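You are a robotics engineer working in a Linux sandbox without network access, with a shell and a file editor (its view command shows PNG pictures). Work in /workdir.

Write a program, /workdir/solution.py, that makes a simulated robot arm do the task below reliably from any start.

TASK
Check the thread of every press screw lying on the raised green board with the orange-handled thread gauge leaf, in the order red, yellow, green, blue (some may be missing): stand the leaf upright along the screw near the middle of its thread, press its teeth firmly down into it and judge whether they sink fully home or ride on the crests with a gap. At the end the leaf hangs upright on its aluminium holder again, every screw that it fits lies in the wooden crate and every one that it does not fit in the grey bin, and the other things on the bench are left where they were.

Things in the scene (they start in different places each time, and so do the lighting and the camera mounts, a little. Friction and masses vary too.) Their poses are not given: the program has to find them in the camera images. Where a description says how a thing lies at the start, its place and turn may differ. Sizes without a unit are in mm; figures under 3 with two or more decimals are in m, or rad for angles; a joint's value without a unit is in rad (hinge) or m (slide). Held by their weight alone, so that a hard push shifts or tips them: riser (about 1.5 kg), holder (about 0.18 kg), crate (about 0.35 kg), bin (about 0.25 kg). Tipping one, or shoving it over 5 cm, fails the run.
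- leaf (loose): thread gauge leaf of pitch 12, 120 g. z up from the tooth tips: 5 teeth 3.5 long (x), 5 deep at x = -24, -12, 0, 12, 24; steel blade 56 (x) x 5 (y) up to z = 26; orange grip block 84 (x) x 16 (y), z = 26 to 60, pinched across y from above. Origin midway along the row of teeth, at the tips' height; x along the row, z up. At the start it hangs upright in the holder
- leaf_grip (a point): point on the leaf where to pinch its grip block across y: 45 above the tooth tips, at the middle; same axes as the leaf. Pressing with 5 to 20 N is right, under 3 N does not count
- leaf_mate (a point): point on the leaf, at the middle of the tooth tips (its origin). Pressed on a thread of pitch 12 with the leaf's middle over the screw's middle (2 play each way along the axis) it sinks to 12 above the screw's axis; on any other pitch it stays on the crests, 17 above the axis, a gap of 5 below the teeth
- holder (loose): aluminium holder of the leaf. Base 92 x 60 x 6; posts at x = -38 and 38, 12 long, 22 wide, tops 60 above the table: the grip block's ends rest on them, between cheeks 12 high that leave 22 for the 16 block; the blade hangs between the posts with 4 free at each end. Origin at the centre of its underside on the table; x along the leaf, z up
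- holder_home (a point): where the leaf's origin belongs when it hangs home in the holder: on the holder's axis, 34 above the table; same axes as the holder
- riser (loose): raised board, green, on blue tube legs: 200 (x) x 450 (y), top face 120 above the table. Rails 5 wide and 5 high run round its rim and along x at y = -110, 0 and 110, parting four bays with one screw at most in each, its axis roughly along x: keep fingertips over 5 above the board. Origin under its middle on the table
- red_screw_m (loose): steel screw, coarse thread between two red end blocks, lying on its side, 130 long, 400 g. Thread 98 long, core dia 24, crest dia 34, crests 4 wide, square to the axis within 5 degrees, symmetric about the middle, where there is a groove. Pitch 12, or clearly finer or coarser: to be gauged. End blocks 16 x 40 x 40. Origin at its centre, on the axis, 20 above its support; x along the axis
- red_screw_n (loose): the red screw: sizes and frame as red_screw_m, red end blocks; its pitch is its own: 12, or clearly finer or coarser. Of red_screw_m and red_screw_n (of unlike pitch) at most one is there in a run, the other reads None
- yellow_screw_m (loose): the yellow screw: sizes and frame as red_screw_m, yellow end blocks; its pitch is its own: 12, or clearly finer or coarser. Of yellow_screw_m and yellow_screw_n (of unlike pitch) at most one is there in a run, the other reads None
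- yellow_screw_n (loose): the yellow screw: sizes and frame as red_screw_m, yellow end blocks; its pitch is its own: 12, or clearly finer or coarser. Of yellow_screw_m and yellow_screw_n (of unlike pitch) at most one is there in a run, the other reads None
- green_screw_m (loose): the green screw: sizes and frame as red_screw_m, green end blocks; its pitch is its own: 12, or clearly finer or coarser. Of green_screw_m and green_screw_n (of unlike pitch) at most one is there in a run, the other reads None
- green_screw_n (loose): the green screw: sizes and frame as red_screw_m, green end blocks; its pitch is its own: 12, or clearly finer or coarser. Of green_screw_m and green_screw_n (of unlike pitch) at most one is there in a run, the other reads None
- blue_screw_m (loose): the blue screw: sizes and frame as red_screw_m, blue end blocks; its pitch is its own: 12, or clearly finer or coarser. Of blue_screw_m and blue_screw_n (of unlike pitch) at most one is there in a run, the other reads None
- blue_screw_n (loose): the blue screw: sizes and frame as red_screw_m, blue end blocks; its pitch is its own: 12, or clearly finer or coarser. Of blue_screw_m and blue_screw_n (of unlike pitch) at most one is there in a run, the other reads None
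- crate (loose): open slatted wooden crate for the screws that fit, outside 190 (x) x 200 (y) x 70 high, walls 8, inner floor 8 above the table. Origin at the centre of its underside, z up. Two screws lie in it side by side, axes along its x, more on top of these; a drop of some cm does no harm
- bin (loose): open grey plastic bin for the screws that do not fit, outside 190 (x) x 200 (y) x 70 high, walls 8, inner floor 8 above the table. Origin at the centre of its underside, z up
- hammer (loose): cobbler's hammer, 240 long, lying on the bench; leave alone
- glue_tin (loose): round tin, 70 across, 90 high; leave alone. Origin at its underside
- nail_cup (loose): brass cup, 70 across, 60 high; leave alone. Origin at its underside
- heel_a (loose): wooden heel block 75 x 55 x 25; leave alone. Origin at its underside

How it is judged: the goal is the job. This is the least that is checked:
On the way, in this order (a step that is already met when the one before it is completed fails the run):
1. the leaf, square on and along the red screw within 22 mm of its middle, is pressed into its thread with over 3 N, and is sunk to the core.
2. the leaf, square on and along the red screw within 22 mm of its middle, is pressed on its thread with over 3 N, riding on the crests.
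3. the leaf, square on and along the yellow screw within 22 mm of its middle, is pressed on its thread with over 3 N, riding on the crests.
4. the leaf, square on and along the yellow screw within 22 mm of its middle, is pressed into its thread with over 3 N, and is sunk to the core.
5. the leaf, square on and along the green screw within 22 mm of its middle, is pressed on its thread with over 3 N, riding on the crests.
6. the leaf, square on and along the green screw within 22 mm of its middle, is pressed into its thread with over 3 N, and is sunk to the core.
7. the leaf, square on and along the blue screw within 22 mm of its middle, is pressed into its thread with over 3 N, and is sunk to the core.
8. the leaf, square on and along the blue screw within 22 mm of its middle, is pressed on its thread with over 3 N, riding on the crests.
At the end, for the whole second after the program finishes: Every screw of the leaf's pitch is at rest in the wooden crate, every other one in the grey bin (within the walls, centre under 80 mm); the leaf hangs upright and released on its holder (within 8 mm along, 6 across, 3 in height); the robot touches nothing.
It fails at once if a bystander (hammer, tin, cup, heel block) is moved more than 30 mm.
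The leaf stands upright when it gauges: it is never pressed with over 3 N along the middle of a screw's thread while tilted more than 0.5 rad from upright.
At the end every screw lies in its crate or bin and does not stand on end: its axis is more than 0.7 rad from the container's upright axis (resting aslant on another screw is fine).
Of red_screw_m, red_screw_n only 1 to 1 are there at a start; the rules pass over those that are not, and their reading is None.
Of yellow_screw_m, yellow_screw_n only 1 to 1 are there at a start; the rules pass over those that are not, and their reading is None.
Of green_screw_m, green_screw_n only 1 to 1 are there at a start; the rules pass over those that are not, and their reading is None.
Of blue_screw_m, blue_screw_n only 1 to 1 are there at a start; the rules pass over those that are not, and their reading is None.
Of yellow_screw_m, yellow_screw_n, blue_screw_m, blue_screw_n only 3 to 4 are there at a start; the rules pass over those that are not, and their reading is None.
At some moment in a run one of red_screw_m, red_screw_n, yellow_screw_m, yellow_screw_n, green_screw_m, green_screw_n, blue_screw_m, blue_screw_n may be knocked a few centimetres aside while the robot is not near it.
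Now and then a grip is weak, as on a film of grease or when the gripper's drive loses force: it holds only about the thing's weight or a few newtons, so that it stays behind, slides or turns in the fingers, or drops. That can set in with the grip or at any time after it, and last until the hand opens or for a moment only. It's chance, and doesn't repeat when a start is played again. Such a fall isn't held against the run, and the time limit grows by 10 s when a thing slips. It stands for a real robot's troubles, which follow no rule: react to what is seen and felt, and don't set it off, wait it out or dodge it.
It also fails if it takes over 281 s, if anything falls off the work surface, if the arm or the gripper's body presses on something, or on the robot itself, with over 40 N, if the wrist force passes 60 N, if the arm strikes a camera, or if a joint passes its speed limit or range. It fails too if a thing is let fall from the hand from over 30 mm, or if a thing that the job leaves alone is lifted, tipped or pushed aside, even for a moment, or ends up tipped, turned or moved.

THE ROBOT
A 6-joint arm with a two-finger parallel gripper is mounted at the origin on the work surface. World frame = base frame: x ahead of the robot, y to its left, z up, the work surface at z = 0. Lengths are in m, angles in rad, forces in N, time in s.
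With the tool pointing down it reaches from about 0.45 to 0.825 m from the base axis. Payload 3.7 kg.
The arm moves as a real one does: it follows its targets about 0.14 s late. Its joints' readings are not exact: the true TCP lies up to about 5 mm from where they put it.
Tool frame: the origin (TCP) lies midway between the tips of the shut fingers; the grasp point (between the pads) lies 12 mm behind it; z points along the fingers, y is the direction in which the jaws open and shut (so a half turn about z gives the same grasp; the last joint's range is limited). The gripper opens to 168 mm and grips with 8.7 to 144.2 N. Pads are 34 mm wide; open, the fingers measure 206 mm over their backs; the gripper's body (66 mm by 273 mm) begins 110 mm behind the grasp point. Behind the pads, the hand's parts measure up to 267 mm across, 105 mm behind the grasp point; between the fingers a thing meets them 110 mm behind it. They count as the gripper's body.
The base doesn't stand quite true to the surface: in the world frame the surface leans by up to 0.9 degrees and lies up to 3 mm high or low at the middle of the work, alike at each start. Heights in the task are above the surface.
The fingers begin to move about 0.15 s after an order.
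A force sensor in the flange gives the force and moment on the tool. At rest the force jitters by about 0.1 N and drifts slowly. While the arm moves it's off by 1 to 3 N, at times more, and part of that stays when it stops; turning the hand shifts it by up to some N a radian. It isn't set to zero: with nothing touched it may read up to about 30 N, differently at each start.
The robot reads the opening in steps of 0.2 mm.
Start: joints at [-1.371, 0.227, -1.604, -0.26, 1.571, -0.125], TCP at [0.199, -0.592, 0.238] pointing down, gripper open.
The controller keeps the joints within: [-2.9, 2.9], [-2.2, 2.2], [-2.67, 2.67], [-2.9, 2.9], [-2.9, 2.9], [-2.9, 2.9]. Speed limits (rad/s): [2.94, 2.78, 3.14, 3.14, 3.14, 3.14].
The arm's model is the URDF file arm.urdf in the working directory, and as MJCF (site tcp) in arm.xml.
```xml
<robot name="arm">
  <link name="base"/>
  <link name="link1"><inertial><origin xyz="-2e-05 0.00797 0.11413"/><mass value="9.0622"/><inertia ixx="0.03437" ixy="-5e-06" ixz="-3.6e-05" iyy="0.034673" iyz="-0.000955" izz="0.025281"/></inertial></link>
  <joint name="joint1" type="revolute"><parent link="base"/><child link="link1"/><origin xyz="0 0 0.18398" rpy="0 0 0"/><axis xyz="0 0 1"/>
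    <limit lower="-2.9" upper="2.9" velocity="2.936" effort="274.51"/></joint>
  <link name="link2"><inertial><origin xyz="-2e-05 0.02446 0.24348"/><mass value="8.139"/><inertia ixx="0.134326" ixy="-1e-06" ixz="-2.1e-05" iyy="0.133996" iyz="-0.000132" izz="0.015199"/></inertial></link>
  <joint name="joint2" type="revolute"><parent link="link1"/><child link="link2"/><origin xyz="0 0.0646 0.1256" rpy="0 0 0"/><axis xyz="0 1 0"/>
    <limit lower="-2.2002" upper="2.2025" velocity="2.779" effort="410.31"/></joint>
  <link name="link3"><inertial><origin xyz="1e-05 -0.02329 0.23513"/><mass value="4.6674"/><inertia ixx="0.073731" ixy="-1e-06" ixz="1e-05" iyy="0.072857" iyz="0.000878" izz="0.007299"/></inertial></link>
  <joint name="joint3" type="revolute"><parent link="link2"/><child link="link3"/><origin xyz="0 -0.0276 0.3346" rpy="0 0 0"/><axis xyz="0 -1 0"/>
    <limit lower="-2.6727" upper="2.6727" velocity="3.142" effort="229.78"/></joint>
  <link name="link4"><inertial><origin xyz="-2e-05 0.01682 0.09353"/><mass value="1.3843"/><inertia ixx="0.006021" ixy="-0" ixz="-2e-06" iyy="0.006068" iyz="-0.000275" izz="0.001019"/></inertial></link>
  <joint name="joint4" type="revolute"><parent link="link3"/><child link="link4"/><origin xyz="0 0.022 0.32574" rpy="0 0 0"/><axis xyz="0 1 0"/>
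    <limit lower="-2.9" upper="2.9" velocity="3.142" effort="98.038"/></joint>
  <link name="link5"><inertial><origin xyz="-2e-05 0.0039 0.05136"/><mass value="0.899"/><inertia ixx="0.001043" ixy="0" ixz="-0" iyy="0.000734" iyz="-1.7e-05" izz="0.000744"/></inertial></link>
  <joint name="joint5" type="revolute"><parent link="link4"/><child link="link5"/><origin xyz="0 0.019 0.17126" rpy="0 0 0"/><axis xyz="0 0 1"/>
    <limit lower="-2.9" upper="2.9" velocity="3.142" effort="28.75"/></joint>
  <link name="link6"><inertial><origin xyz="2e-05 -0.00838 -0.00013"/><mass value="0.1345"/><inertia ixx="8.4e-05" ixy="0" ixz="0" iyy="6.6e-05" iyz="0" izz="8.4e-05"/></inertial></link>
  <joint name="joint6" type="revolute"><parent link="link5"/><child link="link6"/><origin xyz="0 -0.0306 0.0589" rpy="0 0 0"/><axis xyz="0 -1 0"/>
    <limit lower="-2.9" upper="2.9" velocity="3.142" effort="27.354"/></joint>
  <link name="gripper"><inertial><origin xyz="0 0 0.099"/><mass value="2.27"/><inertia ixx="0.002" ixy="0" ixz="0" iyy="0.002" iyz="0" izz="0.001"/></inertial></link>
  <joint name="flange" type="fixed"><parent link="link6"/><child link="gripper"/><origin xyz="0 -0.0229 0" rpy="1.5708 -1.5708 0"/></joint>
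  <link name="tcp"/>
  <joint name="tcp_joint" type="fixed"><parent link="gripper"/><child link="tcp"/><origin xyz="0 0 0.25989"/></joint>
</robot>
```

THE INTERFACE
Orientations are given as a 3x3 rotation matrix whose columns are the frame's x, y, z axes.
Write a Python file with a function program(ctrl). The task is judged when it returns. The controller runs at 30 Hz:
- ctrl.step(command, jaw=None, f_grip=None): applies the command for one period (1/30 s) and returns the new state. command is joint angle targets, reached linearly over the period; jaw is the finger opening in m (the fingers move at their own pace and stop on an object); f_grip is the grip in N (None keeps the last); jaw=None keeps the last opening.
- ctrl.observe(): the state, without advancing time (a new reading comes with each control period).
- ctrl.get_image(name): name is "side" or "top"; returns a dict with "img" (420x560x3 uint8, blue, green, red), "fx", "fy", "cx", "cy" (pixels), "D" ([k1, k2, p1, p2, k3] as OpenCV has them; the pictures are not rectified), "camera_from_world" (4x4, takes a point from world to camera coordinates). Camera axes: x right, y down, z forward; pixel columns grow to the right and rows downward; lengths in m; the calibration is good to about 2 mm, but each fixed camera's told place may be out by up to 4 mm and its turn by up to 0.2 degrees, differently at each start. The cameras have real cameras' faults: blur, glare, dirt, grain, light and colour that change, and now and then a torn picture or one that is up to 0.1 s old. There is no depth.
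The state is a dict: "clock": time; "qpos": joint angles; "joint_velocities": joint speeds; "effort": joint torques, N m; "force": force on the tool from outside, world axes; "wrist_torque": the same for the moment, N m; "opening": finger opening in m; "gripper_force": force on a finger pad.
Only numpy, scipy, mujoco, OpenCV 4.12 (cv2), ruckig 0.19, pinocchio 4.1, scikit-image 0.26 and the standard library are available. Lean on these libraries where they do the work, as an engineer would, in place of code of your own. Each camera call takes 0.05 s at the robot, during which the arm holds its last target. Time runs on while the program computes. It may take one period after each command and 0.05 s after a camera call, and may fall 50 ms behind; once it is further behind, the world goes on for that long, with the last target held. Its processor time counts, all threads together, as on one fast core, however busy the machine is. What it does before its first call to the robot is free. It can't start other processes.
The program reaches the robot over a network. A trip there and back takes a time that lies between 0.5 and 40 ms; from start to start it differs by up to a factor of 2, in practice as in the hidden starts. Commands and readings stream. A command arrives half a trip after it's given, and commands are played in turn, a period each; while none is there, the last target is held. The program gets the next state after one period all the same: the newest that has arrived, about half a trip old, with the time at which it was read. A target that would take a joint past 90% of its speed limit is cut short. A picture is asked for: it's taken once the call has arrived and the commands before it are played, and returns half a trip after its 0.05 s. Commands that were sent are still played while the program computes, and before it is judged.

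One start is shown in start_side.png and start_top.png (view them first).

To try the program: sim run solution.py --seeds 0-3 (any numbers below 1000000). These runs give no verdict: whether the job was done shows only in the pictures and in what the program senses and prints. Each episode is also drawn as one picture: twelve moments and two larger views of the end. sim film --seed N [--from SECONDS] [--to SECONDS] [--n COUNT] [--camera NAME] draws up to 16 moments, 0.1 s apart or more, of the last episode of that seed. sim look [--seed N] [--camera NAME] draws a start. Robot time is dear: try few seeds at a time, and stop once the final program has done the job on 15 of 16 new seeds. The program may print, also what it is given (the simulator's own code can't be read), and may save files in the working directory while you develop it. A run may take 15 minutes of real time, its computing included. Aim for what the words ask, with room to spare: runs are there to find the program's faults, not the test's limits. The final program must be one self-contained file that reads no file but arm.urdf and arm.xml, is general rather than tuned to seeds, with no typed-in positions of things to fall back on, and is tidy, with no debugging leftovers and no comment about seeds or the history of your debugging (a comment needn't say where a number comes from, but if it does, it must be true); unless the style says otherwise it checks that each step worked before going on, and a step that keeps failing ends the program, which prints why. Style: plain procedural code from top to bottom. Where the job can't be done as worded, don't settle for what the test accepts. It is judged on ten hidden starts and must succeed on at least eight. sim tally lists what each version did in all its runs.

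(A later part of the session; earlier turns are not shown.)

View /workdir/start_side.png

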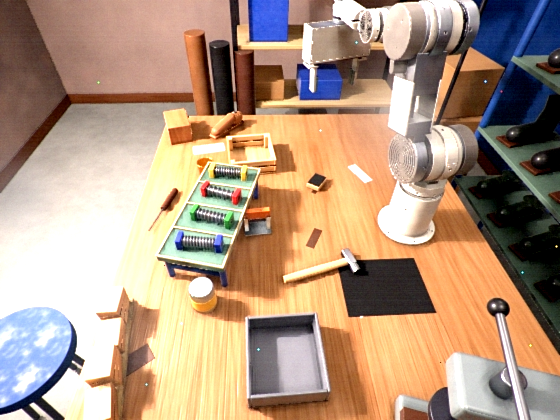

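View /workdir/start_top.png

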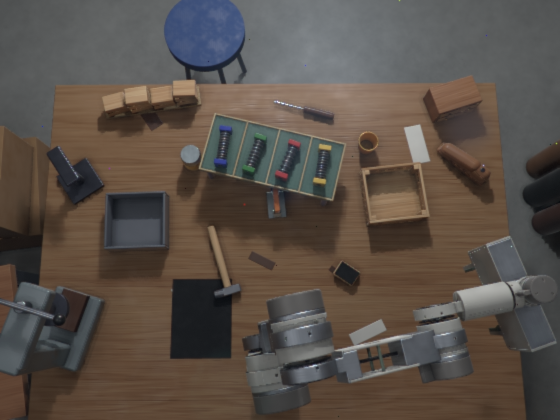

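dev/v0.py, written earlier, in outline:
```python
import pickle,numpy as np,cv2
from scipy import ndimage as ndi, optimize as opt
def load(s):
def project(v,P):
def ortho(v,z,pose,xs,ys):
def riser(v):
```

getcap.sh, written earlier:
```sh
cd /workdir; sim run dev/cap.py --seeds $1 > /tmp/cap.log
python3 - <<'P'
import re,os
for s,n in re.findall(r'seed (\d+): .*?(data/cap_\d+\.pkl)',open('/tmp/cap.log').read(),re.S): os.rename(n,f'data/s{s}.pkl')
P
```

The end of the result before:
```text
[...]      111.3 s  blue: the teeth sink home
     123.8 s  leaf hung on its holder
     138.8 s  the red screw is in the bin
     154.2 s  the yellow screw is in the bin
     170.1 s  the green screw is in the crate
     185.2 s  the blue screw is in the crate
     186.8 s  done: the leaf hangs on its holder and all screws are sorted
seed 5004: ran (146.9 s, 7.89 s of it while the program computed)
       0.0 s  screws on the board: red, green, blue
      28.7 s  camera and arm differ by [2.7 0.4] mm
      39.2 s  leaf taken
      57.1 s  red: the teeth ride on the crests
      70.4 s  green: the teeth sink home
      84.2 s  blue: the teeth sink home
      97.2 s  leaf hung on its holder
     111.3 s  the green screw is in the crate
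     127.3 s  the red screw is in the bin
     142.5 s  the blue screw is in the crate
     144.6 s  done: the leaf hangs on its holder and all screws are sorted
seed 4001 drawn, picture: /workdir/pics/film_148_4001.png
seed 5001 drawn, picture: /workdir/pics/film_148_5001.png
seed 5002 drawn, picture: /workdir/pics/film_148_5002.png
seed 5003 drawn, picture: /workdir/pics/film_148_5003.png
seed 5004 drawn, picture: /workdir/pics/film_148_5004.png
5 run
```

```bash
cd /workdir; sim run solution.py --seeds 5005-5010 | tee data/f3.log | grep -v "^  peaks\|printed"; sim tally | tail -1
```

```text
seed 5005: ran (181.92 s, 9.03 s of it while the program computed)
       0.0 s  screws on the board: red, yellow, green, blue
      30.5 s  camera and arm differ by [-0.6  3.9] mm
      40.8 s  leaf taken
      57.8 s  red: the teeth ride on the crests
      71.5 s  yellow: the teeth sink home
      85.1 s  green: the teeth sink home
      99.2 s  blue: the teeth sink home
     111.7 s  leaf hung on its holder
     128.5 s  the blue screw is in the crate
     144.8 s  the yellow screw is in the crate
     160.3 s  the red screw is in the bin
     177.1 s  the green screw is in the crate
     179.6 s  done: the leaf hangs on its holder and all screws are sorted
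seed 5006: ran (226.67 s, 10.26 s of it while the program computed)
       0.0 s  screws on the board: red, yellow, green, blue
      30.2 s  camera and arm differ by [1.4 1. ] mm
      43.2 s  holder drawn out by 27 mm
      55.5 s  holder drawn out by 44 mm
      72.5 s  leaf taken aslant
      90.5 s  red: the teeth ride on the crests
     105.8 s  yellow: the teeth ride on the crests
     119.5 s  green: the teeth sink home
     134.8 s  blue: the teeth ride on the crests
     155.5 s  leaf hung on its holder
     171.5 s  the green screw is in the crate
     187.4 s  the yellow screw is in the bin
     205.6 s  the blue screw is in the bin
     221.8 s  the red screw is in the bin
     224.4 s  done: the leaf hangs on its holder and all screws are sorted
seed 5007: ran (197.72 s, 9.92 s of it while the program computed)
       0.0 s  screws on the board: red, yellow, green, blue
      30.5 s  camera and arm differ by [-0.7  2.8] mm
      44.2 s  holder drawn out by 41 mm
      54.7 s  leaf taken
      72.4 s  red: the teeth ride on the crests
      88.0 s  yellow: the teeth ride on the crests
     103.5 s  green: the teeth ride on the crests
     119.0 s  blue: the teeth ride on the crests
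     132.1 s  leaf hung on its holder
     146.7 s  the red screw is in the bin
     163.4 s  the yellow screw is in the bin
     178.0 s  the green screw is in the bin
     192.9 s  the blue screw is in the bin
     195.4 s  done: the leaf hangs on its holder and all screws are sorted
seed 5008: ran (206.41 s, 9.37 s of it while the program computed)
       0.0 s  screws on the board: red, yellow, green, blue
      29.7 s  camera and arm differ by [4.  6.2] mm
      42.9 s  holder drawn out by 41 mm
      58.5 s  leaf taken aslant
      76.5 s  red: the teeth ride on the crests
      92.0 s  yellow: the teeth ride on the crests
     107.5 s  green: the teeth ride on the crests
     120.6 s  blue: the teeth sink home
     139.5 s  leaf hung on its holder
     154.6 s  the red screw is in the bin
     171.6 s  the yellow screw is in the bin
     187.4 s  the blue screw is in the crate
     201.6 s  the green screw is in the bin
     204.1 s  done: the leaf hangs on its holder and all screws are sorted
seed 5009: ran (219.11 s, 9.88 s of it while the program computed)
       0.0 s  screws on the board: red, yellow, green, blue
      30.1 s  camera and arm differ by [-5.3 10.3] mm
      42.9 s  holder drawn out by 34 mm
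      52.8 s  leaf taken
      70.2 s  the leaf has shifted in the fingers; gripping it afresh
      99.2 s  red: the teeth sink home
     114.7 s  yellow: the teeth ride on the crests
     128.4 s  green: the teeth sink home
     142.1 s  blue: the teeth sink home
     154.5 s  leaf hung on its holder
     168.5 s  the green screw is in the crate
     184.8 s  the yellow screw is in the bin
     200.3 s  the red screw is in the crate
     214.6 s  the blue screw is in the crate
     216.8 s  done: the leaf hangs on its holder and all screws are sorted
seed 5010: ran (161.98 s, 8.28 s of it while the program computed)
       0.0 s  screws on the board: red, yellow, green
      28.5 s  camera and arm differ by [-3.2  5.3] mm
      40.7 s  holder drawn out by 10 mm
      51.1 s  leaf taken
      67.1 s  red: the teeth sink home
      82.6 s  yellow: the teeth ride on the crests
      96.4 s  green: the teeth sink home
     109.6 s  leaf hung on its holder
     126.8 s  the red screw is in the crate
     142.4 s  the green screw is in the crate
     157.8 s  the yellow screw is in the bin
     159.7 s  done: the leaf hangs on its holder and all screws are sorted
seed 5005 drawn, picture: /workdir/pics/film_154_5005.png
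seed 5006 drawn, picture: /workdir/pics/film_154_5006.png
seed 5007 drawn, picture: /workdir/pics/film_154_5007.png
seed 5008 drawn, picture: /workdir/pics/film_154_5008.png
seed 5009 drawn, picture: /workdir/pics/film_154_5009.png
seed 5010 drawn, picture: /workdir/pics/film_154_5010.png
6 run
version 26, solution.py as it stands: 11 runs, on seeds 4001,5001-5010; peak wrist force 22 N, highest fall 1 mm, largest shift of a thing to be left alone 2 mm
```

```bash
cd /workdir; sim run solution.py --seeds 5011-5016 | tee data/f4.log | grep -v "^  peaks\|printed"; sim tally | tail -1
```

```text
seed 5011: ran (209.25 s, 9.39 s of it while the program computed)
       0.0 s  screws on the board: red, yellow, green, blue
      29.9 s  camera and arm differ by [-1.6  3.8] mm
      46.8 s  holder drawn out by 42 mm
      63.2 s  leaf taken aslant
      80.6 s  red: the teeth ride on the crests
      96.1 s  yellow: the teeth ride on the crests
     109.3 s  green: the teeth sink home
     123.2 s  blue: the teeth sink home
     143.5 s  leaf hung on its holder
     158.0 s  the blue screw is in the crate
     173.8 s  the red screw is in the bin
     189.3 s  the yellow screw is in the bin
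     205.2 s  the green screw is in the crate
     206.9 s  done: the leaf hangs on its holder and all screws are sorted
seed 5012: ran (181.26 s, 8.94 s of it while the program computed)
       0.0 s  screws on the board: red, yellow, green, blue
      30.2 s  camera and arm differ by [-1.7 -0.5] mm
      40.5 s  leaf taken
      58.0 s  red: the teeth ride on the crests
      72.0 s  yellow: the teeth sink home
      85.7 s  green: the teeth sink home
     101.2 s  blue: the teeth ride on the crests
     114.4 s  leaf hung on its holder
     129.4 s  the red screw is in the bin
     145.5 s  the green screw is in the crate
     161.4 s  the blue screw is in the bin
     177.0 s  the yellow screw is in the crate
     179.0 s  done: the leaf hangs on its holder and all screws are sorted
seed 5013: ran (176.52 s, 9.03 s of it while the program computed)
       0.0 s  screws on the board: red, yellow, green, blue
      30.9 s  camera and arm differ by [-8.3  5.1] mm
      41.0 s  leaf taken
      56.7 s  red: the teeth sink home
      70.7 s  yellow: the teeth sink home
      83.7 s  green: the teeth sink home
      98.7 s  blue: the teeth ride on the crests
     112.0 s  leaf hung on its holder
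     127.1 s  the red screw is in the crate
     142.0 s  the yellow screw is in the crate
     157.4 s  the blue screw is in the bin
     171.8 s  the green screw is in the crate
     174.2 s  done: the leaf hangs on its holder and all screws are sorted
seed 5014: ran (212.14 s, 10.4 s of it while the program computed)
       0.0 s  screws on the board: red, yellow, green, blue
      30.1 s  camera and arm differ by [-1.6  7.4] mm
      43.7 s  holder drawn out by 43 mm
      53.2 s  the leaf did not come with the fingers
      70.9 s  leaf taken aslant
      87.3 s  red: the teeth sink home
     101.0 s  yellow: the teeth sink home
     114.0 s  green: the teeth sink home
     127.7 s  blue: the teeth sink home
     146.7 s  leaf hung on its holder
     161.9 s  the green screw is in the crate
     177.4 s  the red screw is in the crate
     192.4 s  the yellow screw is in the crate
     207.3 s  the blue screw is in the crate
     209.8 s  done: the leaf hangs on its holder and all screws are sorted
seed 5015: ran (200.48 s, 9.73 s of it while the program computed)
       0.0 s  screws on the board: red, yellow, green, blue
      44.9 s  camera and arm differ by [-6.   2.2] mm
      60.4 s  leaf taken
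      77.6 s  red: the teeth ride on the crests
      93.2 s  yellow: the teeth ride on the crests
     108.7 s  green: the teeth ride on the crests
     124.2 s  blue: the teeth ride on the crests
     137.5 s  leaf hung on its holder
     152.3 s  the red screw is in the bin
     167.4 s  the yellow screw is in the bin
     181.1 s  the blue screw is in the bin
     195.7 s  the green screw is in the bin
     198.2 s  done: the leaf hangs on its holder and all screws are sorted
seed 5016: ran (223.1 s, 10.76 s of it while the program computed)
       0.0 s  screws on the board: red, yellow, green, blue
      30.6 s  camera and arm differ by [-1.8 -5.7] mm
      41.9 s  leaf taken
      60.5 s  the leaf has shifted in the fingers; gripping it afresh
      90.3 s  red: the teeth ride on the crests
     104.2 s  yellow: the teeth sink home
     119.4 s  green: the teeth ride on the crests
     134.8 s  blue: the teeth ride on the crests
     147.9 s  leaf hung on its holder
     163.1 s  the yellow screw is in the crate
     179.2 s  the red screw is in the bin
     195.0 s  the green screw is in the bin
     203.6 s  the blue screw is not in the fingers; looking for it
     218.6 s  the blue screw is in the bin
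     220.8 s  done: the leaf hangs on its holder and all screws are sorted
seed 5011 drawn, picture: /workdir/pics/film_160_5011.png
seed 5012 drawn, picture: /workdir/pics/film_160_5012.png
seed 5013 drawn, picture: /workdir/pics/film_160_5013.png
seed 5014 drawn, picture: /workdir/pics/film_160_5014.png
seed 5015 drawn, picture: /workdir/pics/film_160_5015.png
seed 5016 drawn, picture: /workdir/pics/film_160_5016.png
6 run
version 26, solution.py as it stands: 17 runs, on seeds 4001,5001-5016; peak wrist force 28 N, highest fall 1 mm, largest shift of a thing to be left alone 2 mm
```

```bash
cd /workdir; python3 - <<'E'
import cv2,glob,numpy as np
T=[];S=[]
for s in range(5001,5017):
    a=cv2.imread(sorted(glob.glob(f'pics/film_*_{s}.png'))[-1])
    for L,c in((T,a[780:1000,90:520]),(S,a[800:1110,740:1050])):
        c=cv2.resize(c,None,fx=1.5,fy=1.5,interpolation=2);cv2.putText(c,str(s),(3,22),0,.8,(0,255,255),2);L.append(c)
T+= [T[0]*0]*2
cv2.imwrite('pics/endtop.png',np.vstack([np.hstack(T[i:i+3]) for i in range(0,18,3)]))
cv2.imwrite('pics/endside.png',np.vstack([np.hstack(S[i:i+4]) for i in range(0,16,4)]))
E
bash dev/getcap.sh 5001-5016; python3 - <<'E'
import sys,re; sys.path.insert(0,'dev')
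from v0 import load
exec(open('solution.py').read());exec(open('dev/log.py').read().split('_program=')[0])
log=''.join(open(f'data/f{i}.log').read() for i in (2,3,4));n=bad=0
for s in range(5001,5017):
    t=log.split(f'seed {s}: ')[1].split('\nseed ')[0];P=pitches(load(s)['top'])
    V={c:w for c,w in re.findall(r'the (\w+) screw is in the (\w+)',t)}
    ok=set(V)==set(P) and all((abs(P[c]-12)<1)==(V[c]=='crate') for c in P);n+=len(P);bad+=not ok
    print(s,P,'crate:',[c for c in V if V[c]=='crate'],ok)
print(n,bad)
E
md5sum solution.py; grep -n "open(\|from_xml\|^import\|^from" solution.py; wc -l solution.py
```

View /workdir/pics/endtop.png

View /workdir/pics/endside.png

```text
5001 {'red': 15.8, 'yellow': 11.9, 'green': 16.1, 'blue': 9.0} crate: ['yellow'] True
5002 {'red': 12.1, 'yellow': 12.0, 'green': 12.0, 'blue': 9.0} crate: ['green', 'red', 'yellow'] True
5003 {'red': 15.8, 'yellow': 9.0, 'green': 12.1, 'blue': 12.1} crate: ['green', 'blue'] True
5004 {'red': 15.7, 'green': 12.0, 'blue': 12.0} crate: ['green', 'blue'] True
5005 {'red': 16.1, 'yellow': 12.0, 'green': 12.1, 'blue': 12.0} crate: ['blue', 'yellow', 'green'] True
5006 {'red': 16.2, 'yellow': 9.0, 'green': 12.0, 'blue': 9.0} crate: ['green'] True
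5007 {'red': 16.2, 'yellow': 8.9, 'green': 16.6, 'blue': 9.0} crate: [] True
5008 {'red': 16.2, 'yellow': 9.0, 'green': 15.8, 'blue': 11.9} crate: ['blue'] True
5009 {'red': 12.0, 'yellow': 9.0, 'green': 11.9, 'blue': 12.0} crate: ['green', 'red', 'blue'] True
5010 {'red': 11.9, 'yellow': 9.0, 'green': 12.0} crate: ['red', 'green'] True
5011 {'red': 16.4, 'yellow': 9.0, 'green': 12.1, 'blue': 12.0} crate: ['blue', 'green'] True
5012 {'red': 15.8, 'yellow': 11.9, 'green': 11.9, 'blue': 9.0} crate: ['green', 'yellow'] True
5013 {'red': 12.0, 'yellow': 12.0, 'green': 12.2, 'blue': 9.0} crate: ['red', 'yellow', 'green'] True
5014 {'red': 12.0, 'yellow': 12.1, 'green': 11.9, 'blue': 12.0} crate: ['green', 'red', 'yellow', 'blue'] True
5015 {'red': 16.1, 'yellow': 9.0, 'green': 15.7, 'blue': 9.0} crate: [] True
5016 {'red': 16.1, 'yellow': 12.0, 'green': 15.8, 'blue': 9.0} crate: ['yellow'] True
62 0
883a9324adabe13f59e8d08882982847  solution.py
8:from types import SimpleNamespace
10:import cv2
11:import mujoco
12:import numpy as np
13:from scipy import ndimage, optimize
14:from scipy.spatial.transform import Rotation
405:MODEL = mujoco.MjModel.from_xml_path("arm.xml")
1193 solution.py
```

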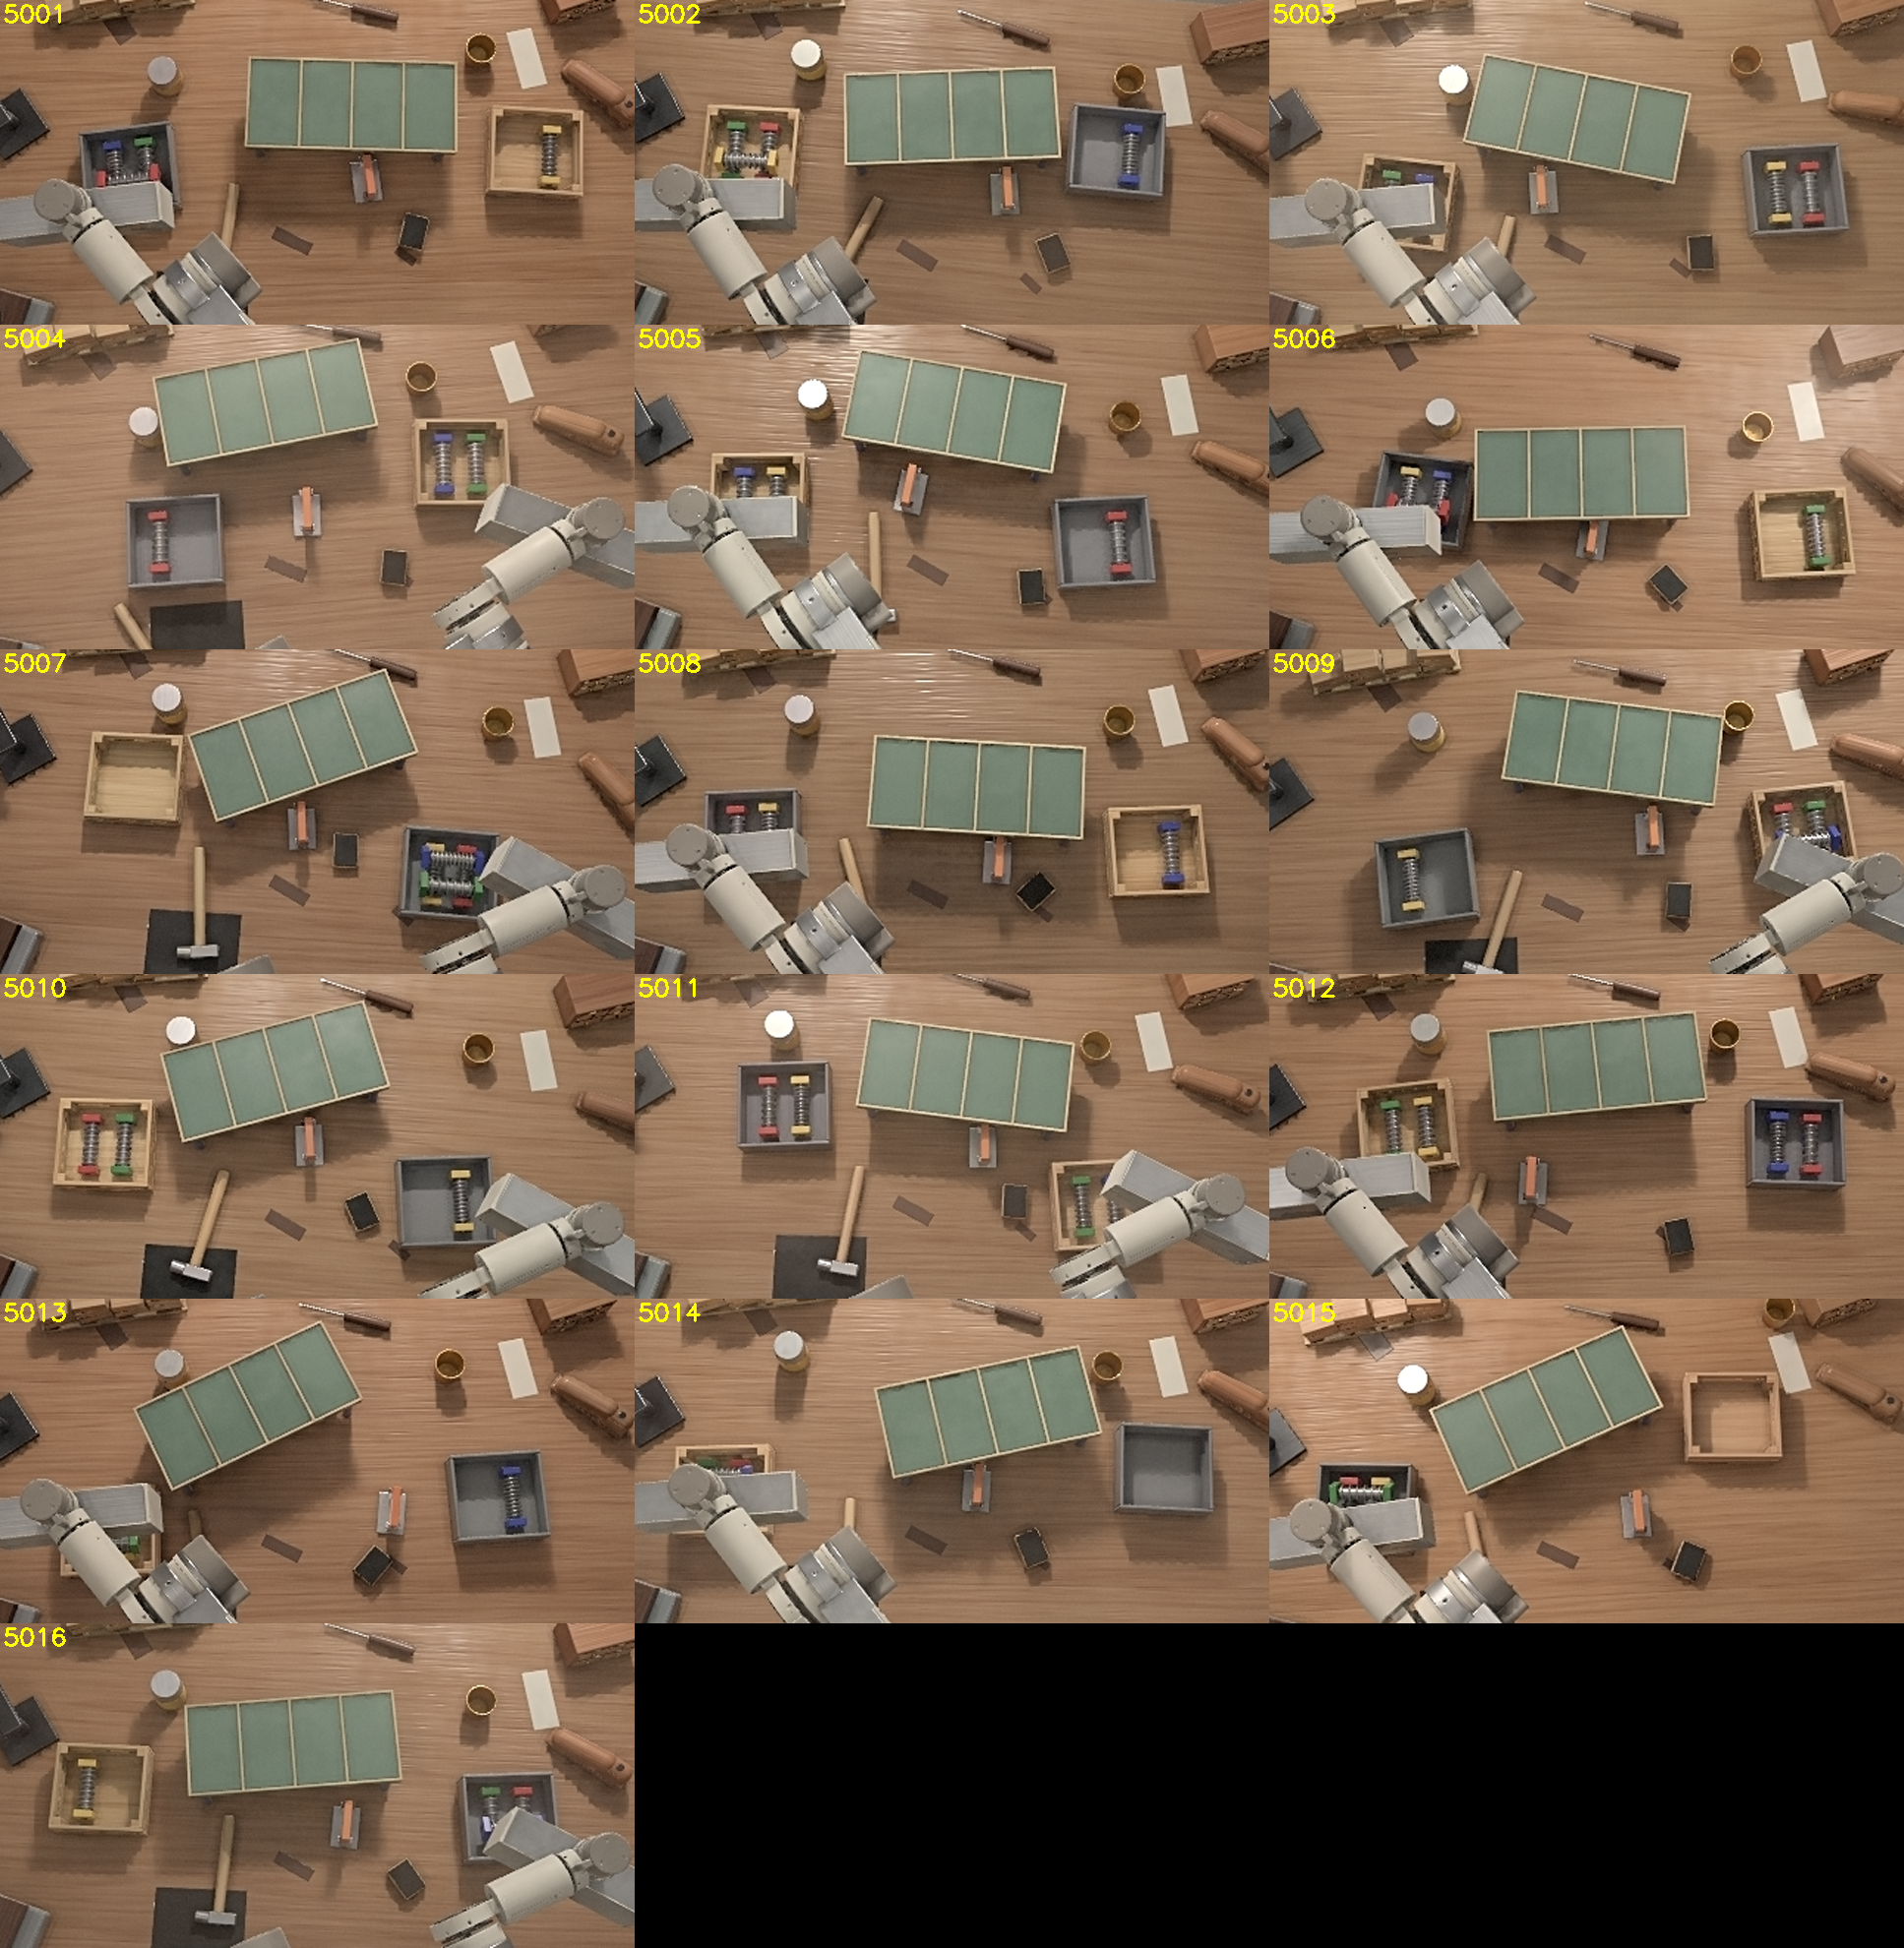

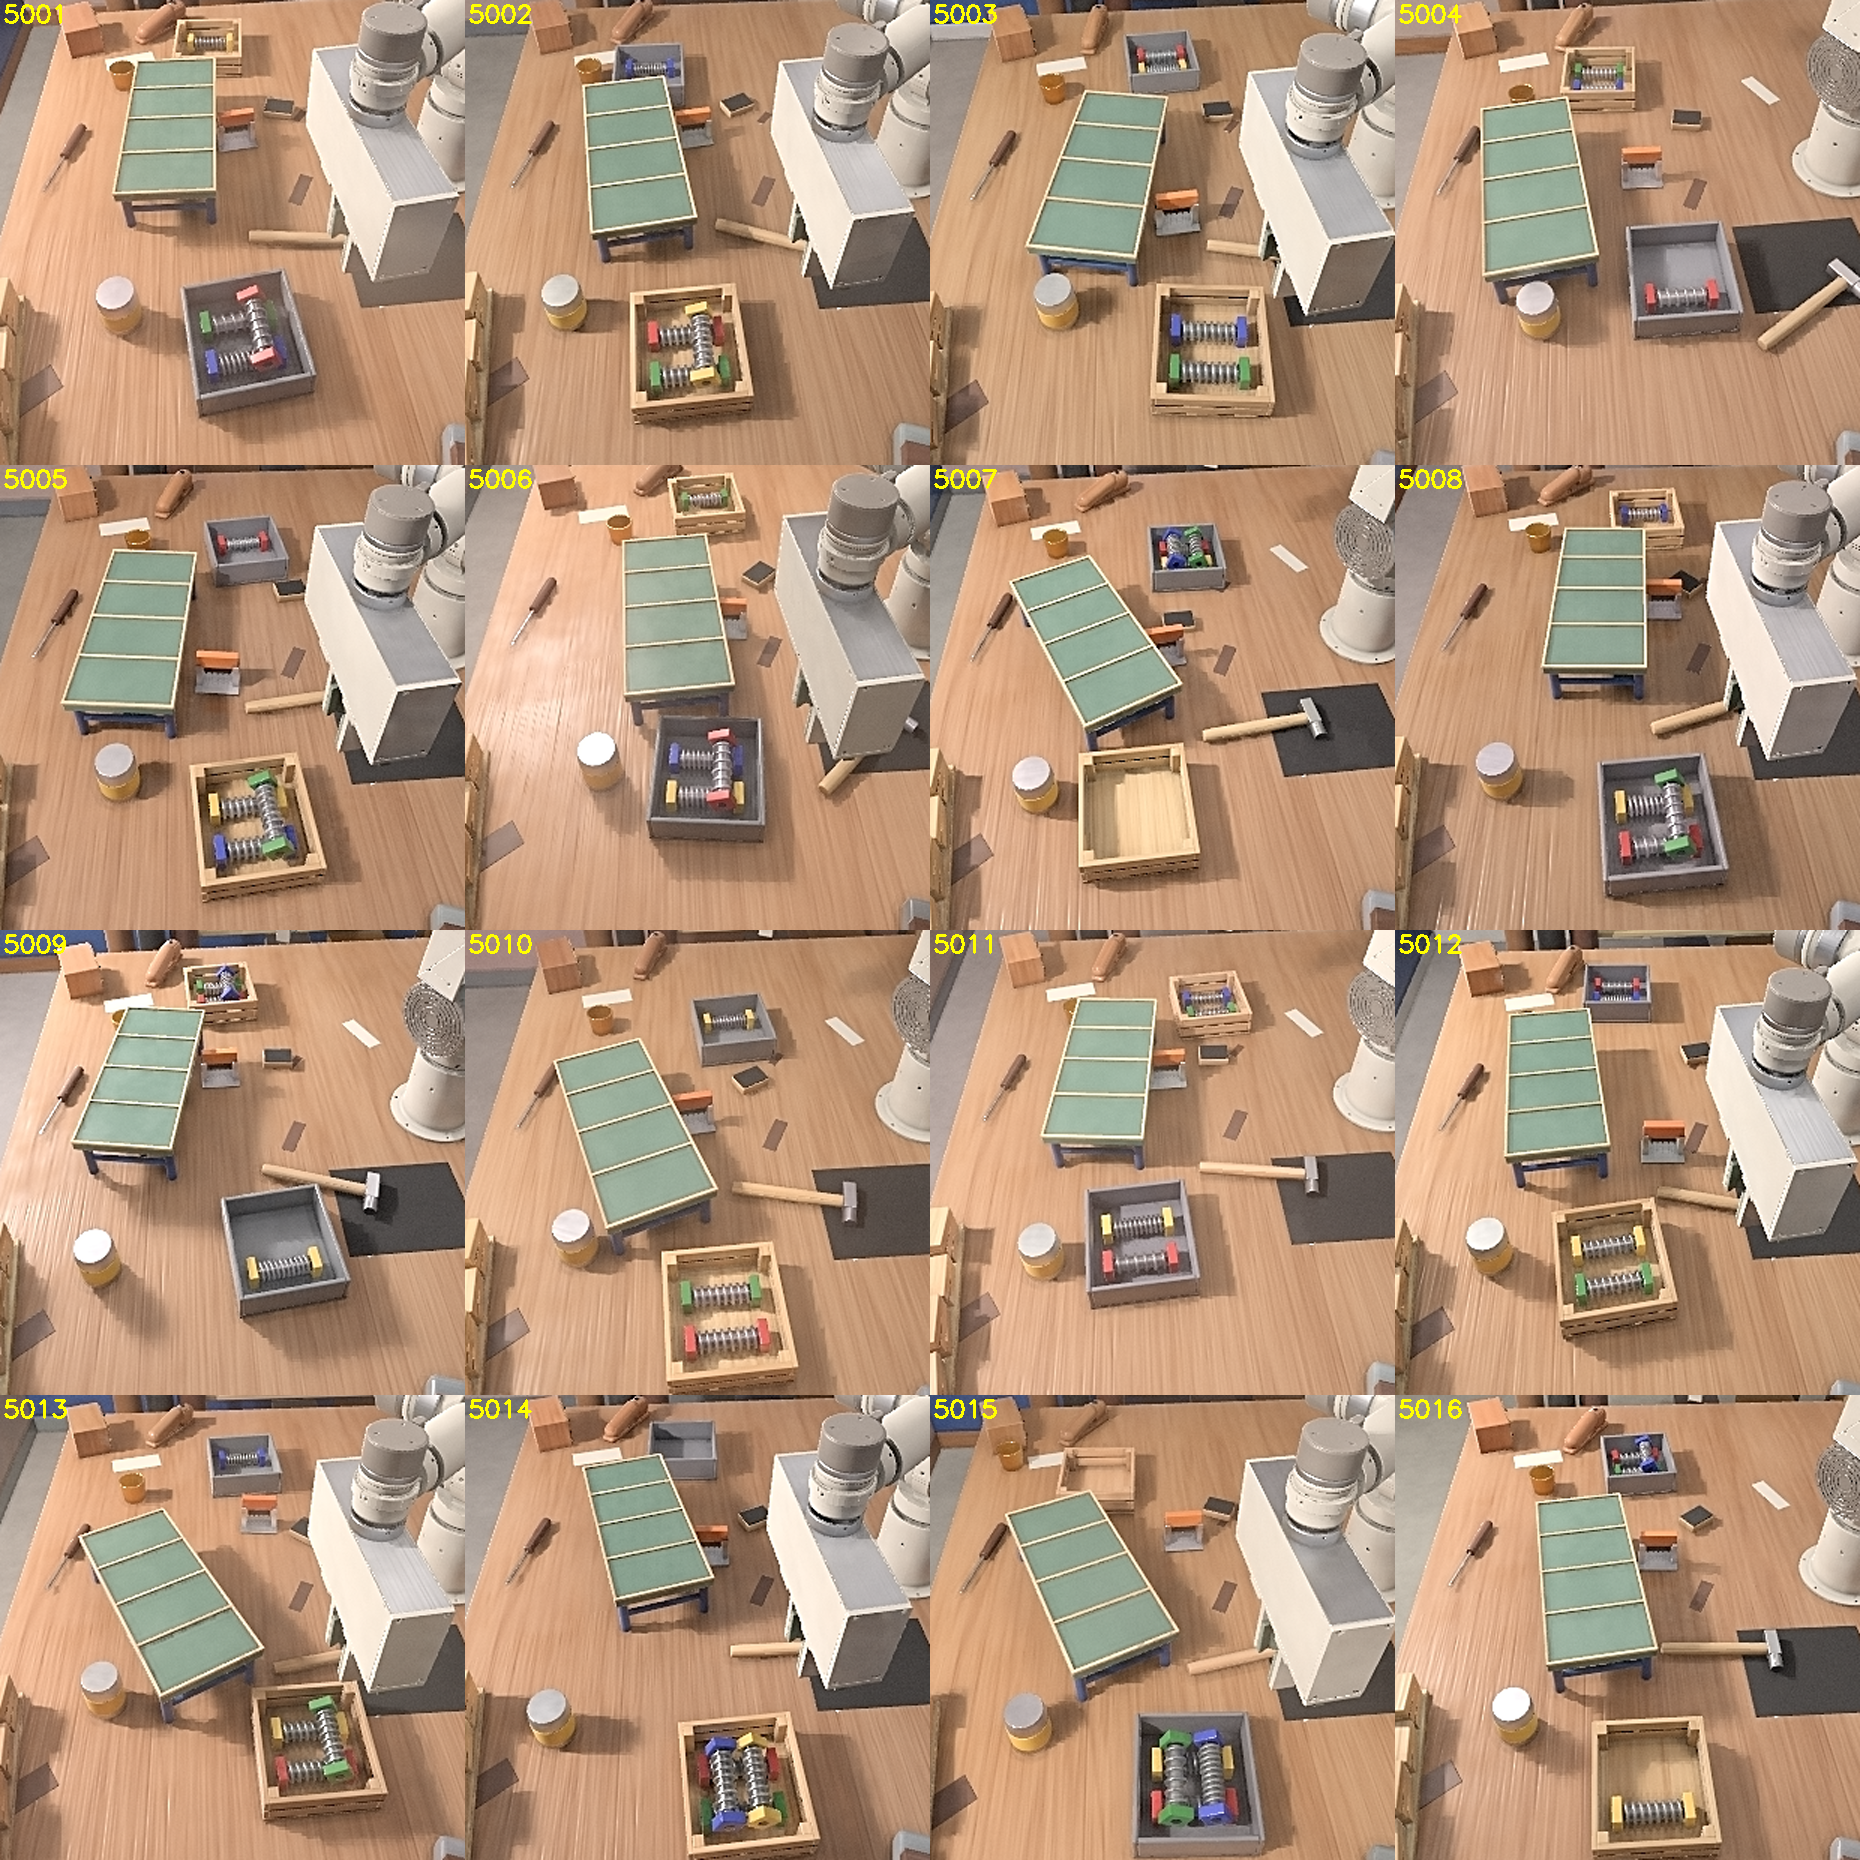

